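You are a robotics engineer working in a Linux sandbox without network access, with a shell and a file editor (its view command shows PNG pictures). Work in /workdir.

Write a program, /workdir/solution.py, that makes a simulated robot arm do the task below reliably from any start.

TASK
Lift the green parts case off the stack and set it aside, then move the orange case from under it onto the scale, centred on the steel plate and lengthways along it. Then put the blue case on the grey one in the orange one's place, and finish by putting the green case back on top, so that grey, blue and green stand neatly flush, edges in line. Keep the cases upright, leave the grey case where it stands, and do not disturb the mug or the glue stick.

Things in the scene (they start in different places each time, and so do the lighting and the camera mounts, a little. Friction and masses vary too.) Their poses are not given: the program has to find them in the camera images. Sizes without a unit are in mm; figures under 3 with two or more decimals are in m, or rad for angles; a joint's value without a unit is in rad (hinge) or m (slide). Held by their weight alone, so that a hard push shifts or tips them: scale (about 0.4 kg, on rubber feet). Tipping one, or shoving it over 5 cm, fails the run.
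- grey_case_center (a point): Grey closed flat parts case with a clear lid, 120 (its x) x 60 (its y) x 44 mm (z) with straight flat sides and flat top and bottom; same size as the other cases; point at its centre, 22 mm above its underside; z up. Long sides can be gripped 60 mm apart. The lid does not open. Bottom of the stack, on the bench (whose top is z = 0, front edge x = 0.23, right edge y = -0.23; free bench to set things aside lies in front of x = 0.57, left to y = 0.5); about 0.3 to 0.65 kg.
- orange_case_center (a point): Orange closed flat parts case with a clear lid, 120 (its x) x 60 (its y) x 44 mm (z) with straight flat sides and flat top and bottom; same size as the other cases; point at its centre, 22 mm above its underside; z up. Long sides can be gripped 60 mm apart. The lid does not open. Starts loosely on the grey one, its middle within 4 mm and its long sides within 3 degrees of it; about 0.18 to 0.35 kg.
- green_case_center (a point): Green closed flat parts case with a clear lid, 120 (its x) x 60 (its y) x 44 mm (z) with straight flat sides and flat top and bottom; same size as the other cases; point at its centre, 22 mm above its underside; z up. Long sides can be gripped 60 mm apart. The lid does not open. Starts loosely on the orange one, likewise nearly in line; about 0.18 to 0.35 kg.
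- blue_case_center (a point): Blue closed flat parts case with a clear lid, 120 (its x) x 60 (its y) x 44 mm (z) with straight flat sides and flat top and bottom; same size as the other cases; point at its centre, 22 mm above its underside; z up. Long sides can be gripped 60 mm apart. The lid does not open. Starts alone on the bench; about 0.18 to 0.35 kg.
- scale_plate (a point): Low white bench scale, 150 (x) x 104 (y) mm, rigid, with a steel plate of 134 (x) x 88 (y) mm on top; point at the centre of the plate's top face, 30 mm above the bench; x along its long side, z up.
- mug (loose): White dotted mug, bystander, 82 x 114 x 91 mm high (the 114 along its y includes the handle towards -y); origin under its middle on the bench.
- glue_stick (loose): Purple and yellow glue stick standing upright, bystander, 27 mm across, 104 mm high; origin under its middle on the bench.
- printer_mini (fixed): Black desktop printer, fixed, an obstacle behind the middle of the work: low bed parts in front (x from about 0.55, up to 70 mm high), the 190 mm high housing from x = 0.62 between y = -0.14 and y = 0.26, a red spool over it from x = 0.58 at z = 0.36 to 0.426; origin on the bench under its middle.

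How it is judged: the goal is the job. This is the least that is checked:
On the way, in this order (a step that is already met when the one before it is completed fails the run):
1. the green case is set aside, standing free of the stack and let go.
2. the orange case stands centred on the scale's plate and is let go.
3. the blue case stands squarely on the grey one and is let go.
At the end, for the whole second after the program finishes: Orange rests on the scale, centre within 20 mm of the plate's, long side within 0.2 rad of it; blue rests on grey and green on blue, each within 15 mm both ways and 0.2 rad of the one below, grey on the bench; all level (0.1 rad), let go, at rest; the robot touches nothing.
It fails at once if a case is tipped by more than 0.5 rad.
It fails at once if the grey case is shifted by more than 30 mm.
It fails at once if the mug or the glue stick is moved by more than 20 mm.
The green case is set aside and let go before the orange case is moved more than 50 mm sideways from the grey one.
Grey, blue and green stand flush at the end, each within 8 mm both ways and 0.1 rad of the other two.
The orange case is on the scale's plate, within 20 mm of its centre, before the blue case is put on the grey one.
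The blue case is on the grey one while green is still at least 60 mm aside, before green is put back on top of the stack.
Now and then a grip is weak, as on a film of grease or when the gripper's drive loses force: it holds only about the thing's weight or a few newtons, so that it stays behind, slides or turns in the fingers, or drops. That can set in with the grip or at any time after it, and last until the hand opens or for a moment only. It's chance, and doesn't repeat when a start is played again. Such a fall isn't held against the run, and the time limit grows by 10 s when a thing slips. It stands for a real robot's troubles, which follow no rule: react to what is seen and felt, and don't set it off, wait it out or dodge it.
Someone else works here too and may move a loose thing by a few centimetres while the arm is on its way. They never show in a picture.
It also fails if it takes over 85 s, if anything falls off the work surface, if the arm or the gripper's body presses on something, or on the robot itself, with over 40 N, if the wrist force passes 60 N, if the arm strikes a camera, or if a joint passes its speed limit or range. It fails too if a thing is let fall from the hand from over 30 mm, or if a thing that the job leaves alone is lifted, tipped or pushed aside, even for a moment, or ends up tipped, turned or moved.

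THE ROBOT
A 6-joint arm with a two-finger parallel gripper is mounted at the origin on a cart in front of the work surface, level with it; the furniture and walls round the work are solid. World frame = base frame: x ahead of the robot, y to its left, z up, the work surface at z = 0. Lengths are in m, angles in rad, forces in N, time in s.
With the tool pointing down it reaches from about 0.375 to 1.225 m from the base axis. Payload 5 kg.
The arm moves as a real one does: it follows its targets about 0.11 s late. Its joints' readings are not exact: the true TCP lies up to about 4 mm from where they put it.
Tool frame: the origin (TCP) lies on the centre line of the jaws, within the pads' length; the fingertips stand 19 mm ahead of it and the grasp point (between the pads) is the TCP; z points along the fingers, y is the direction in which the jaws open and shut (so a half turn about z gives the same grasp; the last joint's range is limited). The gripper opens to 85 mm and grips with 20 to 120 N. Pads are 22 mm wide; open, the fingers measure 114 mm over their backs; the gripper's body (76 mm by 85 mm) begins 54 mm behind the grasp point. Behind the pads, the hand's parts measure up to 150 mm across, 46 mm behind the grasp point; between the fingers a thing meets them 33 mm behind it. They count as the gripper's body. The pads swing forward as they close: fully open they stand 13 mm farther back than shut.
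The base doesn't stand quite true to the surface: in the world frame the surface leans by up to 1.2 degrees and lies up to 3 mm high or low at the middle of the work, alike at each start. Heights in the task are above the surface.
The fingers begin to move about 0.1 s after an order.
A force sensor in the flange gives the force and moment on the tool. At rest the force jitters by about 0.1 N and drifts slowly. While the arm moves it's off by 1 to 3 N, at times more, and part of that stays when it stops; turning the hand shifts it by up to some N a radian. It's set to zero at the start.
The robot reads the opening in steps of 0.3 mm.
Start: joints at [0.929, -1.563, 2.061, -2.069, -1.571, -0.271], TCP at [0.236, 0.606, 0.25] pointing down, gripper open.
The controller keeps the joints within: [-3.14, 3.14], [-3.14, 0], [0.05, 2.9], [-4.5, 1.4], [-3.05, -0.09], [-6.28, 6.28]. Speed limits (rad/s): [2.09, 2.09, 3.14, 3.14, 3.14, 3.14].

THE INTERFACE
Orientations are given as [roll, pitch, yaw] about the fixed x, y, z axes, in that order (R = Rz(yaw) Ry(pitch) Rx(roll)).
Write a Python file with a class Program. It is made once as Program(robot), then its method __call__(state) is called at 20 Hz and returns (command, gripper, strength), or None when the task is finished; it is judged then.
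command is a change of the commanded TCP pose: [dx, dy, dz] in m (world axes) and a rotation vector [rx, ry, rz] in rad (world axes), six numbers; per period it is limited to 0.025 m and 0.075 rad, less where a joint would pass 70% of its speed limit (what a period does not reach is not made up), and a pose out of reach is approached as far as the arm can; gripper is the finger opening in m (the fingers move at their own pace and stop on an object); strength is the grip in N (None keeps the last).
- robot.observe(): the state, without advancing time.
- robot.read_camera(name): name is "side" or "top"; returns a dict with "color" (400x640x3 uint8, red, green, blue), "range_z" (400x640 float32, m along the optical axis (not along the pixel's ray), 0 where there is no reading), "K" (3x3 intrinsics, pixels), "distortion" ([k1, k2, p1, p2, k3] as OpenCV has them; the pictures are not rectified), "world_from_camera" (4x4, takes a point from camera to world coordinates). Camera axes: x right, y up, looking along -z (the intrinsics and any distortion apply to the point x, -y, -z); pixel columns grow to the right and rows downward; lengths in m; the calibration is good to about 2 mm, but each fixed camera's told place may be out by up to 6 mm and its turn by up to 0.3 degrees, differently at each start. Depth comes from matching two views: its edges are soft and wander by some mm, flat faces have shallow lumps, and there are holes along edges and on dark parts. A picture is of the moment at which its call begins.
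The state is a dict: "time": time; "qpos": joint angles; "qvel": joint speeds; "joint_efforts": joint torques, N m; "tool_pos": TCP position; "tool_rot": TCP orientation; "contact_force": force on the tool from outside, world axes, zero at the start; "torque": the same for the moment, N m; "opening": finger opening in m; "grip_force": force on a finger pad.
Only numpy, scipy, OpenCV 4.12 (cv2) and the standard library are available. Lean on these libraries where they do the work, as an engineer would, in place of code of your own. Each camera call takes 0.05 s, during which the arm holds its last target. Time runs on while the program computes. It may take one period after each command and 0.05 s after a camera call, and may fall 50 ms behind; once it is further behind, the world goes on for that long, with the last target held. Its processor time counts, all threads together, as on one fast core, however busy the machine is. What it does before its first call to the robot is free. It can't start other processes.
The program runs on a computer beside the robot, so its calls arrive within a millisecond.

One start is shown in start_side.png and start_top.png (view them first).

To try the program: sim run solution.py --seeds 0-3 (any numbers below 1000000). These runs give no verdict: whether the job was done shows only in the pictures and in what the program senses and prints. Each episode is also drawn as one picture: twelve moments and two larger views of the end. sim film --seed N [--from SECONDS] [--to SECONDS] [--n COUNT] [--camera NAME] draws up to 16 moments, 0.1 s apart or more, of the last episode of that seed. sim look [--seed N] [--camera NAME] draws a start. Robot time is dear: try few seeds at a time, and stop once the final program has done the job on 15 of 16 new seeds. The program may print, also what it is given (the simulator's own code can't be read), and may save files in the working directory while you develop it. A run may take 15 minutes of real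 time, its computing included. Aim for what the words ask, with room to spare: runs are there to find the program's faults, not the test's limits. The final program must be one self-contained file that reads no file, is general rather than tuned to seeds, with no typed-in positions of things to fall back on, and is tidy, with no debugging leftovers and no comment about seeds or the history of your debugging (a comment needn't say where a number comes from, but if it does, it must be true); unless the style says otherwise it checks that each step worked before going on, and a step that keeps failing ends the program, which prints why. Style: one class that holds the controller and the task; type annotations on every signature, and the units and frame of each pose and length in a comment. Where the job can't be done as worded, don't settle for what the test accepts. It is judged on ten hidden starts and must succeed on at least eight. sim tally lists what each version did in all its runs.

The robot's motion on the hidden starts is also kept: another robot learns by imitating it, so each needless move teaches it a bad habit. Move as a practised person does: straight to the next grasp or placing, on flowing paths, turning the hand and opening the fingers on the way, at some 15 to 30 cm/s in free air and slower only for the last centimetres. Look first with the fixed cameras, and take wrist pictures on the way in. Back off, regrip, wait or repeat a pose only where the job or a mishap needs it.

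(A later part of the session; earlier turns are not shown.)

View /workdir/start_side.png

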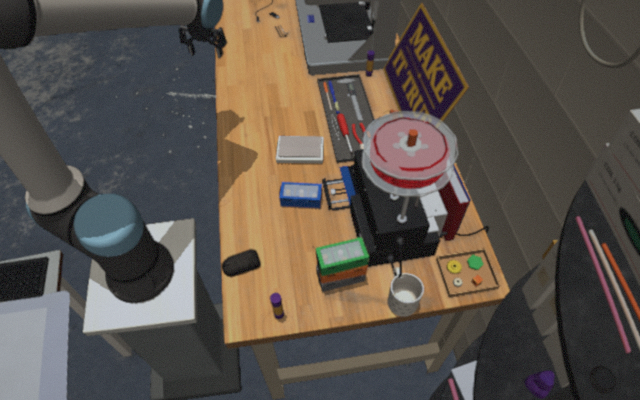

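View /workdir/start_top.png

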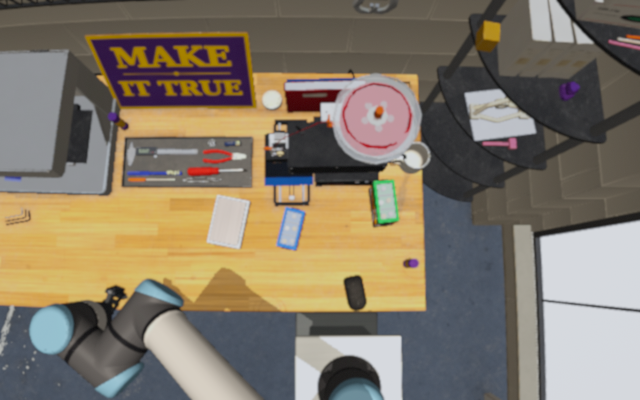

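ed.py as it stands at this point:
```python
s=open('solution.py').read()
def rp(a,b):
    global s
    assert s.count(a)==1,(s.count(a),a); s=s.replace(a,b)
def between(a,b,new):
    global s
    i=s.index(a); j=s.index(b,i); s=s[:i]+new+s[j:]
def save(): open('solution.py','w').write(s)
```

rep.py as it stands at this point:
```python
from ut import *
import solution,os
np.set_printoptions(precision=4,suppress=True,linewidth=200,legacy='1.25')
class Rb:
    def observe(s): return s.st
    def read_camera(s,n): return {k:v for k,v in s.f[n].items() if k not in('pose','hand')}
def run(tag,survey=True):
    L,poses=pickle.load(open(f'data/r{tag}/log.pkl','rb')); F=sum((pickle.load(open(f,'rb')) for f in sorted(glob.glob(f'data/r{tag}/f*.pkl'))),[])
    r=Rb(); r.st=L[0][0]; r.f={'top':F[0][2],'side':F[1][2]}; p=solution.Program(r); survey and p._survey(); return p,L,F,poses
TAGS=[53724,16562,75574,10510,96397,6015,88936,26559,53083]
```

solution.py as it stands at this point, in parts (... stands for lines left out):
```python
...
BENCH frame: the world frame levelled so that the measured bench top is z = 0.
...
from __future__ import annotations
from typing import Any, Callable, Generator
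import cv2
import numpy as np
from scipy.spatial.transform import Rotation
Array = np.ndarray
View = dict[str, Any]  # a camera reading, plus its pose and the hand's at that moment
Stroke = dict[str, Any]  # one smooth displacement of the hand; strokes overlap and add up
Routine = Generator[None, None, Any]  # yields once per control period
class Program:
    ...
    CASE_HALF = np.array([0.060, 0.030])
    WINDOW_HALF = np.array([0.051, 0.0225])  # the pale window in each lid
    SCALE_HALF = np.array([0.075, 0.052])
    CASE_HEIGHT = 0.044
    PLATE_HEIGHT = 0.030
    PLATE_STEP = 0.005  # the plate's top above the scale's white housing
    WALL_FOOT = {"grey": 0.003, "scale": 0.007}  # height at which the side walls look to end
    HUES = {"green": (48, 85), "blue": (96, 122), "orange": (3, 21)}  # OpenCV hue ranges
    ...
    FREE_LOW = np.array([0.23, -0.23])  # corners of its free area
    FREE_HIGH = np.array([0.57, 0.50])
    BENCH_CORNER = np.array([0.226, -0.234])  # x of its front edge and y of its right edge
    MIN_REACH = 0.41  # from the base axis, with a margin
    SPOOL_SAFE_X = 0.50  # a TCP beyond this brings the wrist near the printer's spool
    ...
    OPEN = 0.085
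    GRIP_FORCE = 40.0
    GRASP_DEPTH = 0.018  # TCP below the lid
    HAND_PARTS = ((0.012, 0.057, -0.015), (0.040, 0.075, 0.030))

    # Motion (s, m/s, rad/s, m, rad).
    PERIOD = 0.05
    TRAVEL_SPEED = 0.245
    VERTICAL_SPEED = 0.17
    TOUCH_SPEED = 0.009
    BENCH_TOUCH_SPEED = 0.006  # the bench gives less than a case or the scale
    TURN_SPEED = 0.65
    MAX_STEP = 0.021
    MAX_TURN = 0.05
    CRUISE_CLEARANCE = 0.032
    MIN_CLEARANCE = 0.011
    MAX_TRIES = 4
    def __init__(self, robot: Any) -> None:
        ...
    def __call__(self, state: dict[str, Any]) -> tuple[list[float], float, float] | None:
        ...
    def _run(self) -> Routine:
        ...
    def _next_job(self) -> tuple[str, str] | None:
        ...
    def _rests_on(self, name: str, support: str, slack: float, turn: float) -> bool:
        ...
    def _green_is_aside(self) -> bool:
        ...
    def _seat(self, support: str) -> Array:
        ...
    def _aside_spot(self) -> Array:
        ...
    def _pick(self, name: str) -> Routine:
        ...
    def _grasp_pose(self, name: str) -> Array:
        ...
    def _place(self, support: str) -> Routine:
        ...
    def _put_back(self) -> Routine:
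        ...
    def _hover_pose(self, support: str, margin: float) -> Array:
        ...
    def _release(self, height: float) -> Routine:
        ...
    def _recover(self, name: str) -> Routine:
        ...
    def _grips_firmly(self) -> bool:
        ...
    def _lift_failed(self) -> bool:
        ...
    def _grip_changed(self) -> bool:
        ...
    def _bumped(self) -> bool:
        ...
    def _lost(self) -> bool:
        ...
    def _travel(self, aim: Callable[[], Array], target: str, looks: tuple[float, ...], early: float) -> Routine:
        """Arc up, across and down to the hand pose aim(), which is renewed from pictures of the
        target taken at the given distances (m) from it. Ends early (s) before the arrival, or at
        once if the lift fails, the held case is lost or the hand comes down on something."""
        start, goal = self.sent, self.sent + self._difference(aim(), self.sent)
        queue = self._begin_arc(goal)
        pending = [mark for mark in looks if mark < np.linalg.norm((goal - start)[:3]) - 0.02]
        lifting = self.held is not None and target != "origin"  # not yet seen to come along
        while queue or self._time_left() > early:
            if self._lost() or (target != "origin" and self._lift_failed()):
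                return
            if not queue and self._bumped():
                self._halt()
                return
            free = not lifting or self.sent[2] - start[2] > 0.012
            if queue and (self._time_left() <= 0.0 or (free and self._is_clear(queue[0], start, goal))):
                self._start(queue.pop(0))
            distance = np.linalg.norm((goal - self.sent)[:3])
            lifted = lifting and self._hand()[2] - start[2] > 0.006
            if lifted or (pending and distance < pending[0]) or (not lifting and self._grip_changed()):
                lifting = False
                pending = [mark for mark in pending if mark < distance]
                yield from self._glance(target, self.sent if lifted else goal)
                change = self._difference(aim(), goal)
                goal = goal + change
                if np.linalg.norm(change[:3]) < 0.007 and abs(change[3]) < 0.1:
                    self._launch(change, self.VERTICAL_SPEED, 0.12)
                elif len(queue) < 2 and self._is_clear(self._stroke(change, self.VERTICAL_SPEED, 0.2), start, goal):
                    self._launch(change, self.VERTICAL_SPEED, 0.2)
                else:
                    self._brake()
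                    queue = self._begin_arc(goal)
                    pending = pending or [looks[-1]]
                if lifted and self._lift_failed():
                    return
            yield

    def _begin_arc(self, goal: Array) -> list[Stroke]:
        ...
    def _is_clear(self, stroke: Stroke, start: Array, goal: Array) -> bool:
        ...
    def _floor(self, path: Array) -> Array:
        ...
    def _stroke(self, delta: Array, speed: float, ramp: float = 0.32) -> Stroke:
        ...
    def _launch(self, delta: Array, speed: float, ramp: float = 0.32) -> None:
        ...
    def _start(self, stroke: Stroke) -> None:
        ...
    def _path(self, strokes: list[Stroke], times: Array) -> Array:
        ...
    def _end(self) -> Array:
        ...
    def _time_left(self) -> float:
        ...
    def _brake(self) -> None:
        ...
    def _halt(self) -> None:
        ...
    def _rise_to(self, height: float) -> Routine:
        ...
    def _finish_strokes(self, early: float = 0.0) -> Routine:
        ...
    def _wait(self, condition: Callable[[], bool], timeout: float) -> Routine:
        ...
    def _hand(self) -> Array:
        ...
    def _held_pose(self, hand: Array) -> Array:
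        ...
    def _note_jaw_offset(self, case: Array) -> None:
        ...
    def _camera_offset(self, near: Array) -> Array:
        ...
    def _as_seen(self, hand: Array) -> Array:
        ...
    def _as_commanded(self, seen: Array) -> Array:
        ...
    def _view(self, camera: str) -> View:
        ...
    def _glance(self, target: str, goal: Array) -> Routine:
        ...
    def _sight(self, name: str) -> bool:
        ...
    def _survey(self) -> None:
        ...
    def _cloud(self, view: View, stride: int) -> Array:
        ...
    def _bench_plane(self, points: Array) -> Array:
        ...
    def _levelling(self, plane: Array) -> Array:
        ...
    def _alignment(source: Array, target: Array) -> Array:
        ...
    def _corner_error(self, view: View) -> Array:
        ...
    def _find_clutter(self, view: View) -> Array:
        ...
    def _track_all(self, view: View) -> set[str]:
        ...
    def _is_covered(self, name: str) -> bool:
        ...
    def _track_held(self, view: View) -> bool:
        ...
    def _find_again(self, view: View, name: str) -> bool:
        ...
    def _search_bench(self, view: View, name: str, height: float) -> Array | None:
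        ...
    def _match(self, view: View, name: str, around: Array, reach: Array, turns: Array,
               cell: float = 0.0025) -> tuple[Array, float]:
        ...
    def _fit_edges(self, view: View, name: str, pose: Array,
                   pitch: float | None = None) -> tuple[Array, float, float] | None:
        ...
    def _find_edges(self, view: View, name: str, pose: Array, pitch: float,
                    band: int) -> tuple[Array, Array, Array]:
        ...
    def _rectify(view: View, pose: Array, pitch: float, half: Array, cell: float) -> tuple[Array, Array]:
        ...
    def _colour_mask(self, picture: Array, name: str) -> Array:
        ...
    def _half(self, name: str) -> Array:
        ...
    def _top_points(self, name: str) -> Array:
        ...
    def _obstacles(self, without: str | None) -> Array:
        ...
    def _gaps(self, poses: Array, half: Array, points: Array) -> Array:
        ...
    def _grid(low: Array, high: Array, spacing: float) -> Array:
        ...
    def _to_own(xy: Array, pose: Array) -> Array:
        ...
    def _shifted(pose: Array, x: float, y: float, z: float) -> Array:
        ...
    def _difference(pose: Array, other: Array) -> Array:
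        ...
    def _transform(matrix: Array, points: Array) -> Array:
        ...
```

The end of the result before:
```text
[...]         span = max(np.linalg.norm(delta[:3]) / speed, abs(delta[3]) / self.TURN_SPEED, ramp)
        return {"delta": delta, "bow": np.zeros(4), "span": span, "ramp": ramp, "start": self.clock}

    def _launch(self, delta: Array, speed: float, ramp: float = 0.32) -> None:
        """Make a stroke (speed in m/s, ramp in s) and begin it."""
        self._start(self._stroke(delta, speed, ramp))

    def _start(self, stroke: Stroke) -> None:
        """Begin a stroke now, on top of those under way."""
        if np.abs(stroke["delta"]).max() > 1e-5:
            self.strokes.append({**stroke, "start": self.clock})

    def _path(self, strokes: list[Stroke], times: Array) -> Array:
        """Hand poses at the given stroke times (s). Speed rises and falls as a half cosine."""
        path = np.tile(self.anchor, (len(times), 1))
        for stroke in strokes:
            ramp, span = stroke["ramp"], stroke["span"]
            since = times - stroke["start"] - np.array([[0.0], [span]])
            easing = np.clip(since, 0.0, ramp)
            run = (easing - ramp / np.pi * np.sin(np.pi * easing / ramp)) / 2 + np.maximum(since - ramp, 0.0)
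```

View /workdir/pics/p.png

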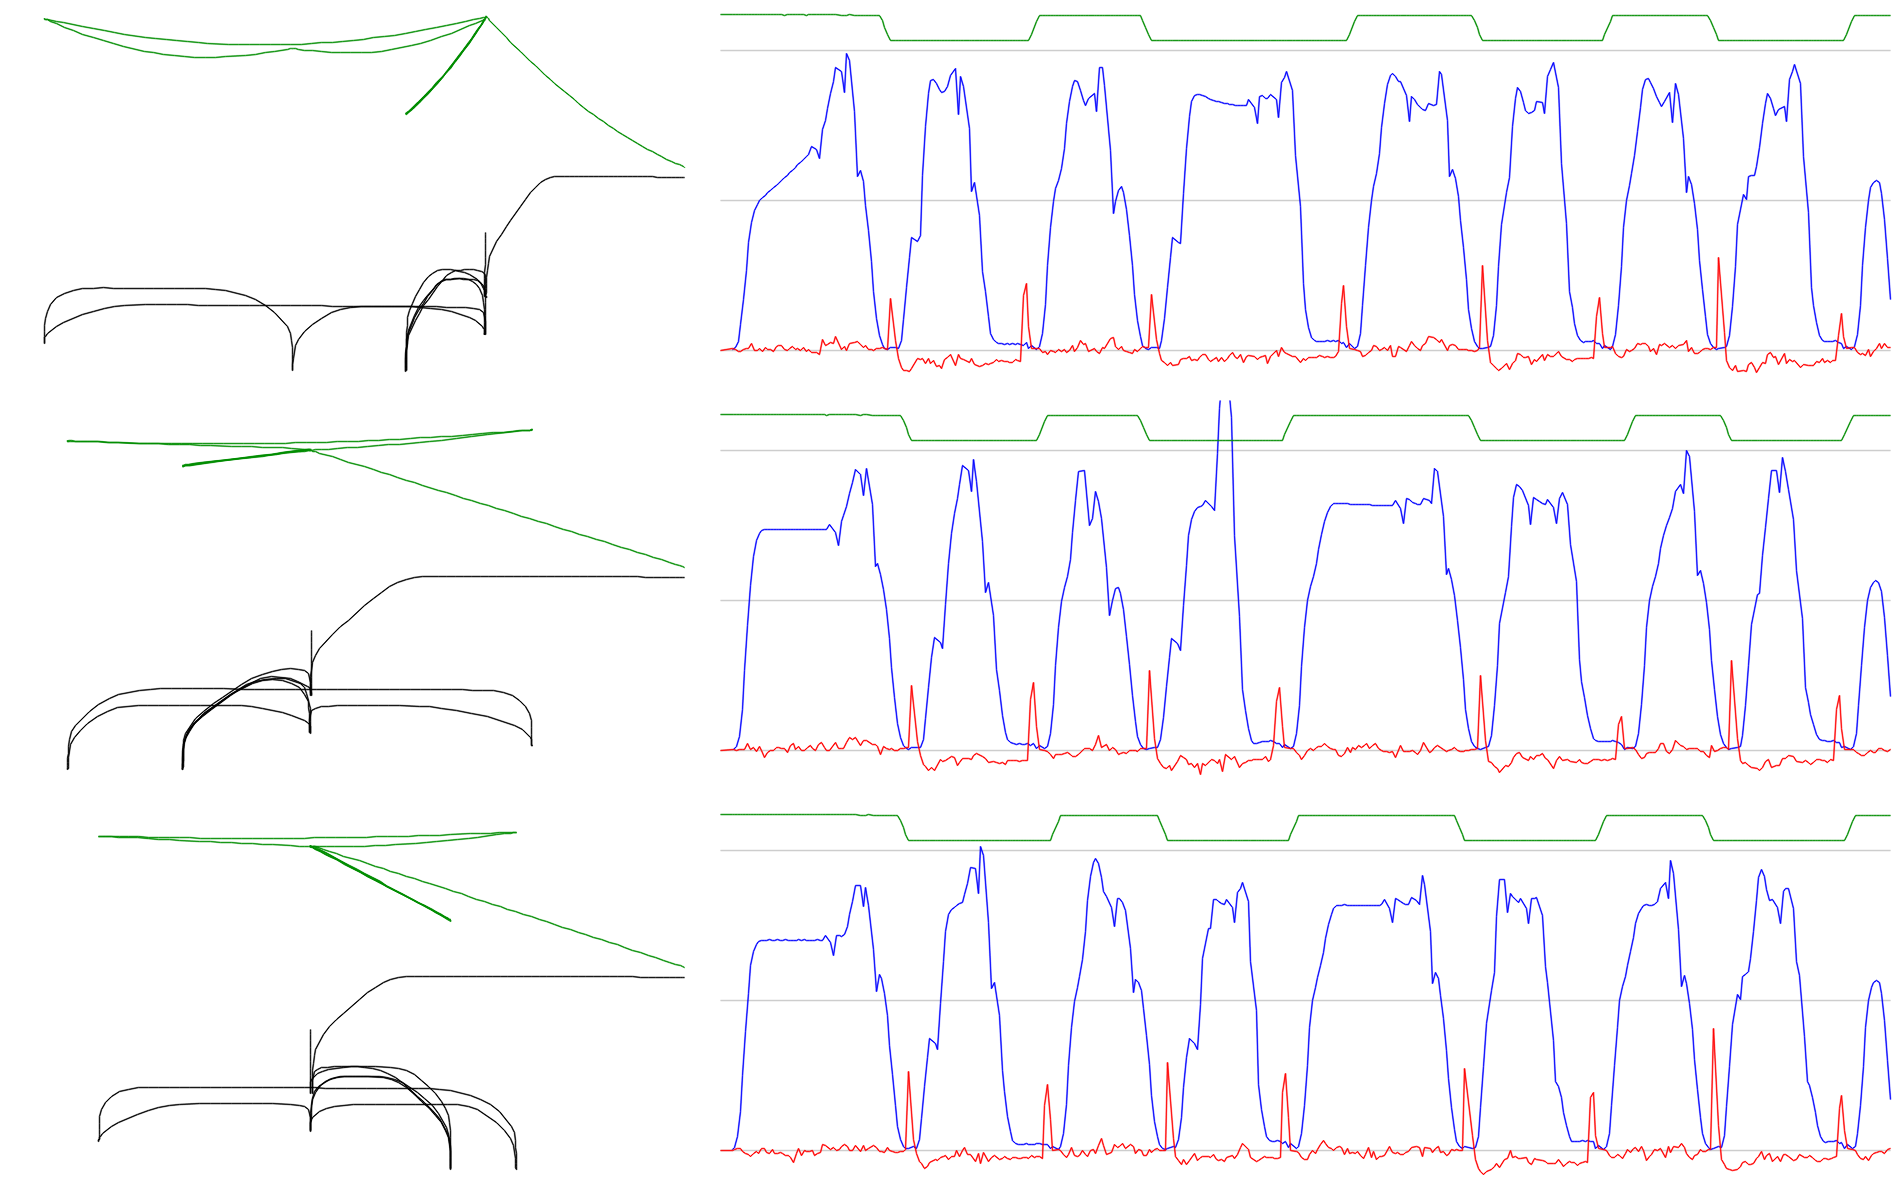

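```bash
cd /workdir; cat > e7.py <<'E'
from ed import *
rp('''                goal = goal + change
''','''                goal, swerve = goal + change, self._stroke(change, self.SWERVE_SPEED, 0.15)
''')
rp('''self._is_clear(self._stroke(change, self.VERTICAL_SPEED, 0.2), start, goal):
                    self._launch(change, self.VERTICAL_SPEED, 0.2)''','''self._is_clear(swerve, start, goal):
                    self._start(swerve)''')
rp("    TOUCH_SPEED = 0.009\n","    SWERVE_SPEED = 0.07  # added on the way when the target has moved\n    TOUCH_SPEED = 0.009\n")
save()
E
python3 e7.py; cat solution.py devtail.py > dev.py; cat dev.py faulttail.py > fault.py; sim run fault.py --seeds 2 | cut -c1-230; sim run solution.py --seeds 100-107 | sed 's/peaks (.*limit)//'
```

```text
seed 2: ran (27.77 s, 0.07 s of it while the program computed)
  peaks (forces smoothed over 0.04 s; joint_speed as a share of its limit): {'wrist_N': 25.02, 'joint_speed': 0.29}; upsets: ['scale was moved 19 mm at 12.3 s']
  printed:
    3.48 pick green True [ 0.4693  0.1521  0.132  -0.3123] [0.0003 0.0179 0.    ] jaw -0.4 1
    3.48 FAULT grease
    3.88 SLID [0.0007 0.0023 0.0021] 0.0179
    The green case slips as it is lifted: gripping it anew.
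    3.98 SLID [ 0.0016 -0.0094 -0.0027] 0.0179
    3.98 release green dz 25.5 fz 4.1
    5.12 pick green True [ 0.4695  0.1524  0.132  -0.3158] [0.0001 0.018  0.    ] jaw -0.4 2
    The green case slips as it is lifted: gripping it anew.
    5.42 WEAK 10.2 0.0598
    5.47 SLID [-0.0003  0.0081 -0.0177] 0.018
    5.47 release green dz 9.5 fz 1.9
    5.47 weak over 8.4 0.0598
    6.53 pick green True [ 0.469   0.1524  0.132  -0.32  ] [0.    0.018 0.   ] jaw -0.7 3
    9.03 release green dz -0.3 fz 10.5
    11.32 pick orange True [ 0.4721  0.1541  0.088  -0.2971] [0.0005 0.018  0.    ] jaw 0.2 4
    12.53 MOVED scale [ 0.0165 -0.0088  0.      0.0001]
    12.97 FAULT drop
    13.07 place failed scale
    13.07 RECOVER orange [ 0.5034 -0.1241  0.0605 -0.2589]
    The orange case is not where it should be: looking for it.
    13.28 found [ 0.5013 -0.1244  0.074  -0.2358]
    16.68 pick blue True [0.4977 0.4058 0.044  0.2934] [-0.0009  0.0179  0.    ] jaw -1.3 5
    16.93 FAULT weak
    The blue case slips as it is lifted: gripping it anew.
    17.12 WEAK 0.0 0.0631
    17.27 PUT BACK [-0.0008  0.0179  0.    ] [0.4965 0.3955 0.059  0.2587]
    17.62 place failed origin
    17.62 place failed grey
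    17.62 RECOVER blue [0.4966 0.401  0.0503 0.2761]
    The blue case is not where it should be: looking for it.
    17.62 weak over 7.8 0.0631
    17.82 found [0.4982 0.4    0.044  0.2206]
    18.98 pick blue True [0.4979 0.4002 0.044  0.2368] [-0.0001  0.018   0.    ] jaw -0.8 6
    21.23 release blue dz 0.8 fz 13.2
    23.48 pick green True [ 0.3305  0.3187  0.044  -0.3118] [-0.0015  0.018   0.    ] jaw 0.6 7
    23.82 SLID [-0.0023  0.0186  0.0551] 0.018
    25.52 release green dz 0.7 fz 12.2
    Done: orange on scale within 0.7 mm, 0.030 rad; blue on grey within 0.2 mm, 0.011 rad; green on blue within 1.0 mm, 0.005 rad
    26.48 END tag 75574 pics 50 o/s [ 0.1 -0.7 29.7] b/g [ 0.   0.2 11. ] g/b [ 0.9 -0.4 -4.5] g/g [ 1.  -0.1  6.5]
seed 2 drawn, picture: /workdir/pics/film_30_2.png
1 run
seed 100: ran (22.38 s, 0.08 s of it while the program computed)
  : {'wrist_N': 16.7, 'joint_speed': 0.29}
  printed:
    Done: orange on scale within 1.3 mm, 0.004 rad; blue on grey within 0.8 mm, 0.002 rad; green on blue within 1.4 mm, 0.003 rad
seed 101: ran (22.48 s, 0.08 s of it while the program computed)
  : {'wrist_N': 19.68, 'joint_speed': 0.29}
  printed:
    Done: orange on scale within 0.6 mm, 0.007 rad; blue on grey within 0.7 mm, 0.007 rad; green on blue within 1.1 mm, 0.004 rad
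seed 102: ran (22.53 s, 0.08 s of it while the program computed)
  : {'wrist_N': 16.5, 'joint_speed': 0.31}; upsets: ['scale was moved 26 mm at 9.4 s']
  printed:
    Done: orange on scale within 1.2 mm, 0.009 rad; blue on grey within 1.1 mm, 0.000 rad; green on blue within 0.1 mm, 0.001 rad
seed 103: ran (23.38 s, 0.08 s of it while the program computed)
  : {'wrist_N': 13.59, 'joint_speed': 0.3}; upsets: ['scale was moved 18 mm at 2.2 s']
  printed:
    The orange case slips as it is lifted: gripping it anew.
    Done: orange on scale within 0.8 mm, 0.008 rad; blue on grey within 0.1 mm, 0.001 rad; green on blue within 0.3 mm, 0.001 rad
seed 104: ran (22.73 s, 0.08 s of it while the program computed)
  : {'wrist_N': 22.37, 'joint_speed': 0.3}
  printed:
    Done: orange on scale within 1.1 mm, 0.004 rad; blue on grey within 0.7 mm, 0.005 rad; green on blue within 0.7 mm, 0.007 rad
seed 105: ran (23.13 s, 0.08 s of it while the program computed)
  : {'wrist_N': 18.27, 'joint_speed': 0.29}; upsets: ['scale was moved 29 mm at 8.7 s']
  printed:
    Done: orange on scale within 5.3 mm, 0.007 rad; blue on grey within 0.7 mm, 0.006 rad; green on blue within 0.2 mm, 0.006 rad
seed 106: ran (26.29 s, 0.09 s of it while the program computed)
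  : {'wrist_N': 22.3, 'joint_speed': 0.33}
  printed:
    Done: orange on scale within 3.3 mm, 0.001 rad; blue on grey within 0.0 mm, 0.003 rad; green on blue within 0.1 mm, 0.001 rad
seed 107: ran (22.97 s, 0.07 s of it while the program computed)
  : {'wrist_N': 17.12, 'joint_speed': 0.32}
  printed:
    The orange case slips as it is lifted: gripping it anew.
    Done: orange on scale within 0.5 mm, 0.010 rad; blue on grey within 0.5 mm, 0.003 rad; green on blue within 0.2 mm, 0.006 rad
seed 100 drawn, picture: /workdir/pics/film_38_100.png
seed 101 drawn, picture: /workdir/pics/film_38_101.png
seed 102 drawn, picture: /workdir/pics/film_38_102.png
seed 103 drawn, picture: /workdir/pics/film_38_103.png
seed 104 drawn, picture: /workdir/pics/film_38_104.png
seed 105 drawn, picture: /workdir/pics/film_38_105.png
seed 106 drawn, picture: /workdir/pics/film_38_106.png
seed 107 drawn, picture: /workdir/pics/film_38_107.png
8 run
```

```bash
cd /workdir; sim run solution.py --seeds 108-115 | sed 's/peaks (.*limit)//' | grep -v drawn; python3 - <<'E'
import cv2,glob,numpy as np
ims=[]
for s in range(100,116):
    im=cv2.imread(glob.glob(f'pics/film_*_{s}.png')[0])[790:1060,790:1020]; im=cv2.resize(im,None,fx=2,fy=2,interpolation=cv2.INTER_CUBIC); cv2.putText(im,str(s),(5,525),0,.9,(255,255,255),2); ims.append(im)
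for k in(0,1): cv2.imwrite(f'pics/end{k}.png',np.vstack([np.hstack(ims[8*k+i:8*k+i+4]) for i in(0,4)]))
E
```

View /workdir/pics/end0.png

View /workdir/pics/end1.png

```text
seed 108: ran (21.75 s, 0.1 s of it while the program computed)
  : {'wrist_N': 21.79, 'joint_speed': 0.3}; upsets: ['scale was moved 27 mm at 4.0 s']
  printed:
    Done: orange on scale within 2.4 mm, 0.002 rad; blue on grey within 0.8 mm, 0.003 rad; green on blue within 0.4 mm, 0.004 rad
seed 109: ran (26.78 s, 0.08 s of it while the program computed)
  : {'wrist_N': 13.68, 'joint_speed': 0.33}
  printed:
    The green case slips as it is lifted: gripping it anew.
    Done: orange on scale within 2.2 mm, 0.002 rad; blue on grey within 0.4 mm, 0.002 rad; green on blue within 0.2 mm, 0.011 rad
seed 110: ran (22.08 s, 0.08 s of it while the program computed)
  : {'wrist_N': 18.41, 'joint_speed': 0.29}
  printed:
    Done: orange on scale within 0.9 mm, 0.001 rad; blue on grey within 0.5 mm, 0.002 rad; green on blue within 0.1 mm, 0.006 rad
seed 111: ran (26.54 s, 0.09 s of it while the program computed)
  : {'wrist_N': 13.94, 'joint_speed': 0.34}
  printed:
    Done: orange on scale within 1.0 mm, 0.007 rad; blue on grey within 0.4 mm, 0.000 rad; green on blue within 0.1 mm, 0.001 rad
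seed 112: ran (22.17 s, 0.07 s of it while the program computed)
  : {'wrist_N': 15.02, 'joint_speed': 0.37}
  printed:
    Done: orange on scale within 1.6 mm, 0.002 rad; blue on grey within 0.6 mm, 0.002 rad; green on blue within 1.3 mm, 0.001 rad
seed 113: ran (21.72 s, 0.07 s of it while the program computed)
  : {'wrist_N': 18.31, 'joint_speed': 0.29}
  printed:
    Done: orange on scale within 1.7 mm, 0.009 rad; blue on grey within 0.4 mm, 0.001 rad; green on blue within 0.9 mm, 0.007 rad
seed 114: ran (22.33 s, 0.08 s of it while the program computed)
  : {'wrist_N': 18.11, 'joint_speed': 0.29}
  printed:
    Done: orange on scale within 1.2 mm, 0.003 rad; blue on grey within 0.7 mm, 0.004 rad; green on blue within 0.5 mm, 0.002 rad
seed 115: ran (22.12 s, 0.07 s of it while the program computed)
  : {'wrist_N': 20.04, 'joint_speed': 0.34}
  printed:
    Done: orange on scale within 0.4 mm, 0.002 rad; blue on grey within 0.4 mm, 0.006 rad; green on blue within 0.0 mm, 0.002 rad
8 run
```

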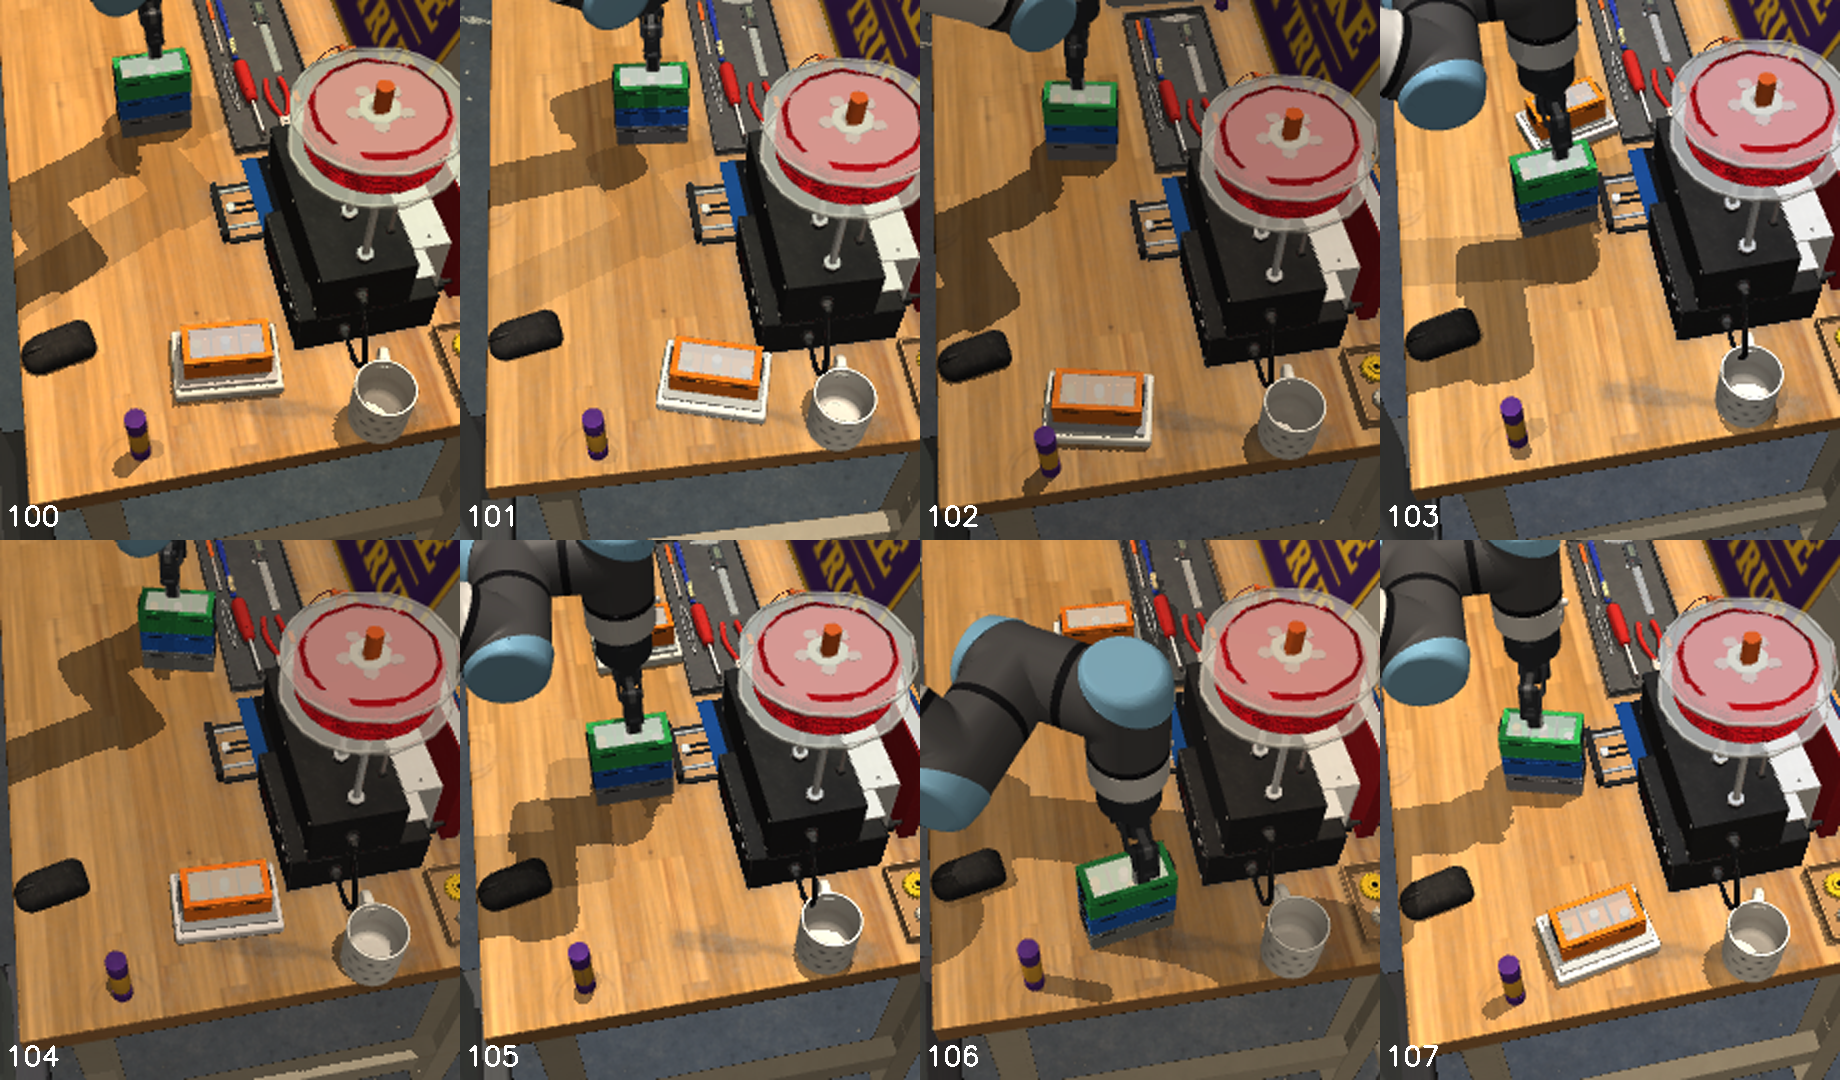

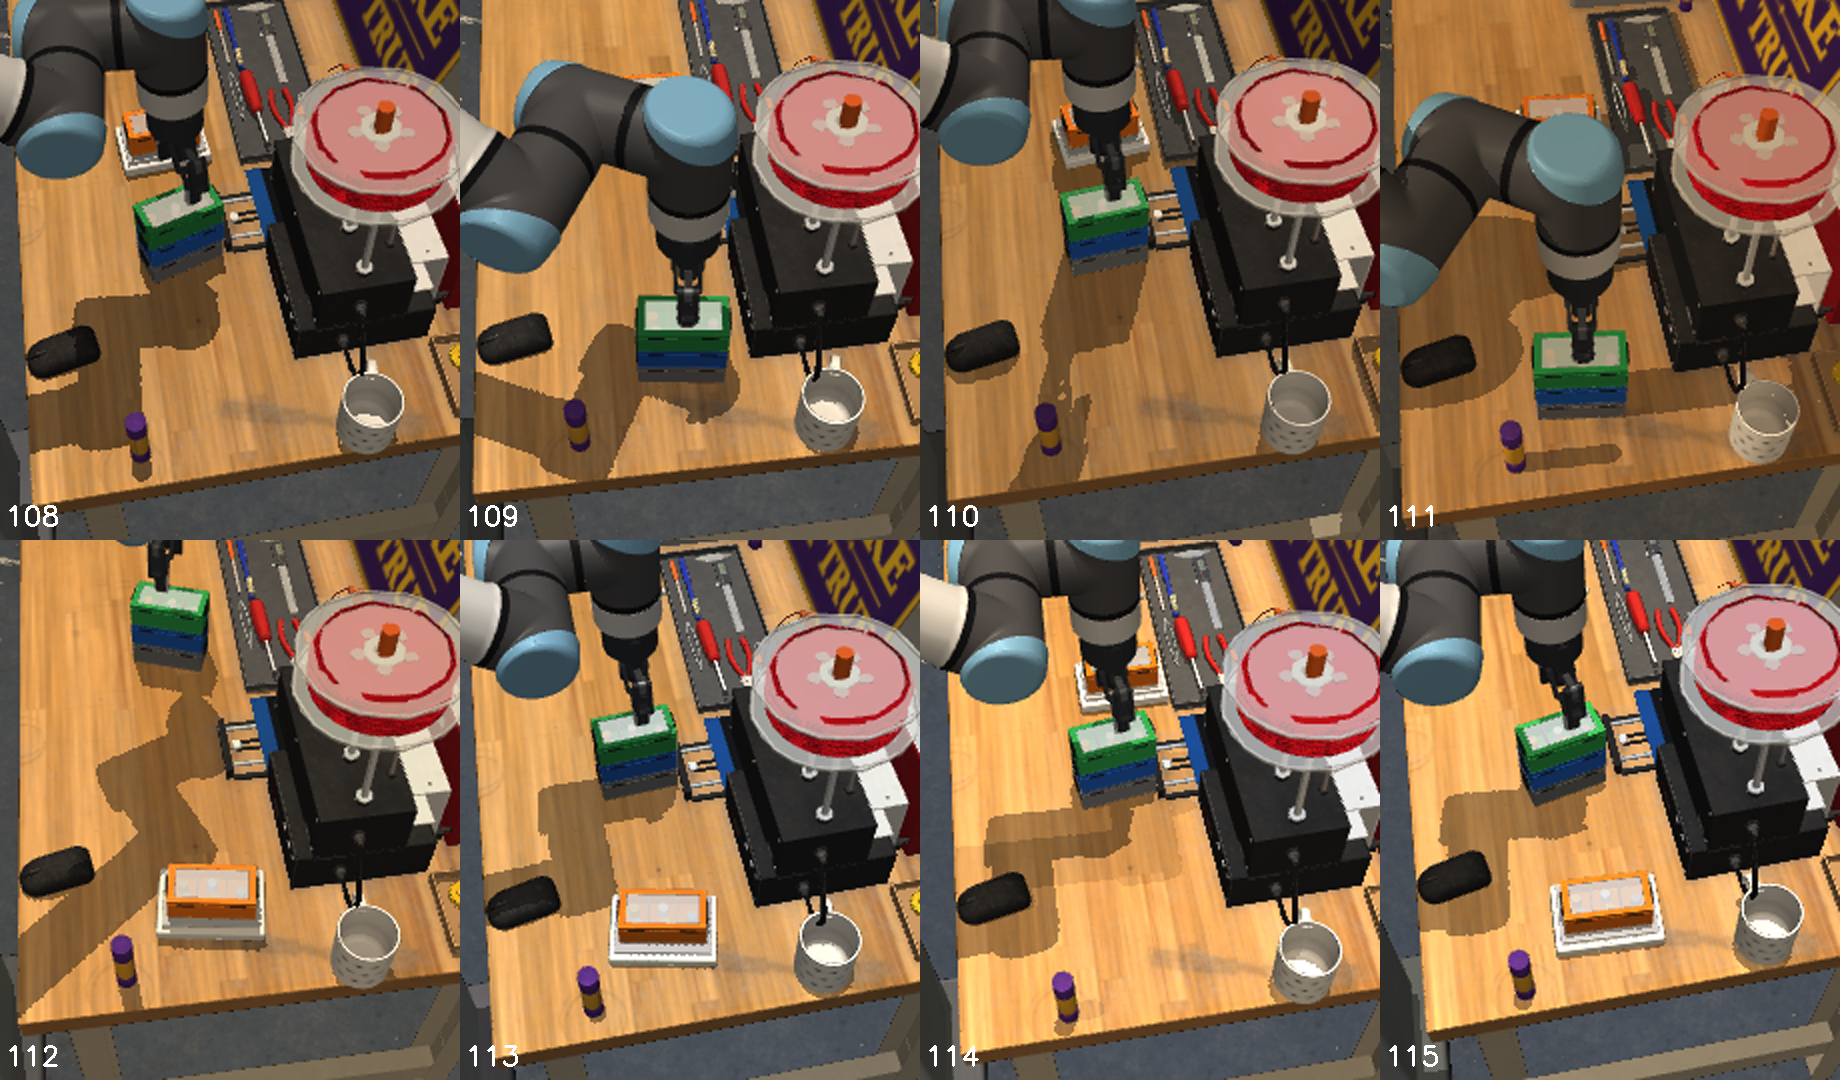

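```bash
cd /workdir; python3 - <<'E'
import cv2,glob,numpy as np,ast
ims=[]
for s in (103,105,106,108,109,110,111,114):
    im=cv2.imread(glob.glob(f'pics/film_*_{s}.png')[0])[860:980,150:270]; im=cv2.resize(im,None,fx=3,fy=3,interpolation=cv2.INTER_CUBIC); cv2.putText(im,str(s),(5,350),0,.9,(255,255,255),2); ims.append(im)
cv2.imwrite('pics/end2.png',np.vstack([np.hstack(ims[:4]),np.hstack(ims[4:])]))
t=ast.parse(open('solution.py').read())
print('unannotated',[f.name for f in ast.walk(t) if isinstance(f,ast.FunctionDef) and (f.returns is None or any(a.annotation is None and a.arg!='self' for a in f.args.args))])
E
grep -niE 'seed|pickle|open\(|debug' solution.py; wc -l solution.py; sim tally | cut -c1-200
```

View /workdir/pics/end2.png

```text
unannotated []
859 solution.py
version 1, cap.py: 6 runs, on seeds 0-5; peak wrist force 0 N, highest fall 0 mm, largest shift of a thing to be left alone 0 mm
version 2, explore.py: 1 runs, on seeds 0; peak wrist force 60 N, highest fall 0 mm, largest shift of a thing to be left alone 0 mm
version 3, explore.py: 1 runs, on seeds 0; peak wrist force 16 N, highest fall 0 mm, largest shift of a thing to be left alone 0 mm
version 4, dev.py: 3 runs, on seeds 0-2; peak wrist force 27 N, highest fall 0 mm, largest shift of a thing to be left alone 0 mm
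version 5, dev.py: 6 runs, on seeds 3-8; peak wrist force 39 N, highest fall 0 mm, largest shift of a thing to be left alone 0 mm
version 6, dev.py: 8 runs, on seeds 9-16; peak wrist force 17 N, highest fall 0 mm, largest shift of a thing to be left alone 0 mm
version 7, fault.py: 1 runs, on seeds 0; peak wrist force 12 N, highest fall 6 mm, largest shift of a thing to be left alone 0 mm
version 8, dev.py: 3 runs, on seeds 17-19; peak wrist force 17 N, highest fall 0 mm, largest shift of a thing to be left alone 0 mm
version 9, fault.py: 1 runs, on seeds 2; peak wrist force 25 N, highest fall 6 mm, largest shift of a thing to be left alone 0 mm
version 10, solution.py as it stands: 16 runs, on seeds 100-115; peak wrist force 22 N, highest fall 0 mm, largest shift of a thing to be left alone 0 mm
```

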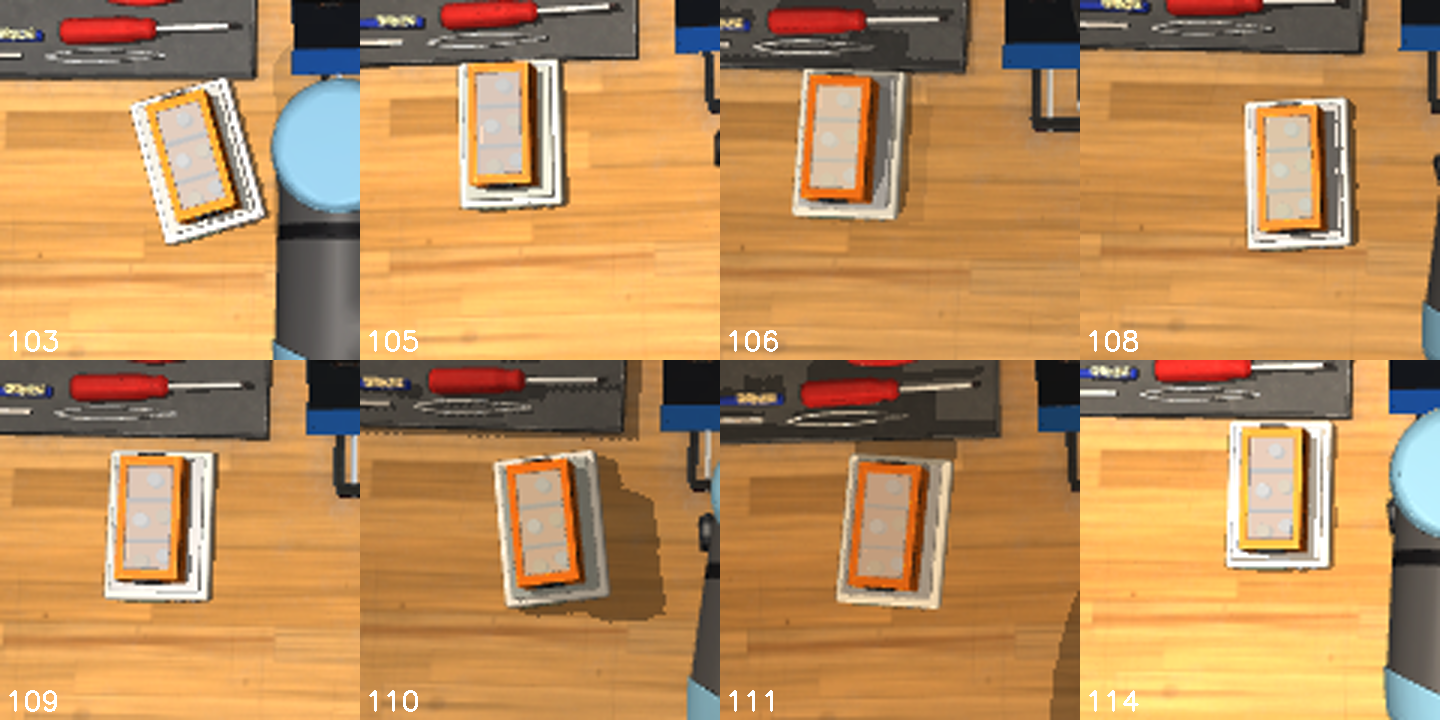

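```bash
cd /workdir; cat > a8.py <<'E'
from rep import *
for d in sorted(glob.glob('data/r*')):
    tag=int(d[6:])
    try: p,L,F,fin=run(tag,False)
    except Exception as e: continue
    H={'top':[],'side':[]}; n=np.zeros((2,2),int)
    for t,c,v,poses,held,hold in F[2:]:
        p.poses=dict(poses); p.held=held
        if held=='orange' or p._is_covered('orange'): continue
        for k,hi in enumerate((21,30)):
            p.HUES=dict(p.HUES,orange=(3,hi)); f=p._fit_edges(v,'orange',poses['orange']); n[int(c=='side'),k]+=f is not None
        if f:
            col,h=p._rectify(v,f[0],0,np.array([.045,.027]),.001); hsv=cv2.cvtColor(col,cv2.COLOR_RGB2HSV)[[0,-1]].reshape(-1,3); H[c].append(np.median(hsv[hsv[:,1]>85,0]))
    print(tag,{c:max(H[c],default=None) for c in H},'fits top',n[0],'side',n[1])
E
python3 a8.py
```

```text
10510 {'top': 14.5, 'side': 11.0} fits top [2 2] side [25 25]
16562 {'top': 16.5, 'side': 11.0} fits top [3 3] side [25 25]
26034 {'top': 22.0, 'side': 14.0} fits top [1 5] side [21 21]
26559 {'top': 20.0, 'side': 15.0} fits top [3 3] side [25 25]
27977 {'top': 17.0, 'side': 11.0} fits top [2 2] side [25 25]
29115 {'top': None, 'side': 11.0} fits top [0 0] side [22 22]
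37652 {'top': 15.5, 'side': 11.0} fits top [2 2] side [25 25]
4434 {'top': 15.0, 'side': 11.0} fits top [1 1] side [23 23]
4795 {'top': 20.0, 'side': 14.0} fits top [2 2] side [25 25]
53083 {'top': 22.0, 'side': 16.0} fits top [0 1] side [31 31]
53724 {'top': 15.5, 'side': 12.0} fits top [1 1] side [19 19]
5539 {'top': 15.5, 'side': 11.0} fits top [3 3] side [10 10]
6015 {'top': 21.0, 'side': 15.0} fits top [4 4] side [22 22]
65742 {'top': 16.0, 'side': 11.0} fits top [5 5] side [22 22]
67391 {'top': 19.5, 'side': 14.0} fits top [2 2] side [25 25]
75574 {'top': None, 'side': 15.0} fits top [0 0] side [28 28]
80140 {'top': 16.0, 'side': 11.0} fits top [1 1] side [23 23]
88936 {'top': 21.0, 'side': 17.0} fits top [1 1] side [23 23]
96397 {'top': 21.0, 'side': 14.0} fits top [3 3] side [25 25]
99151 {'top': 21.0, 'side': 15.0} fits top [3 3] side [26 26]
```

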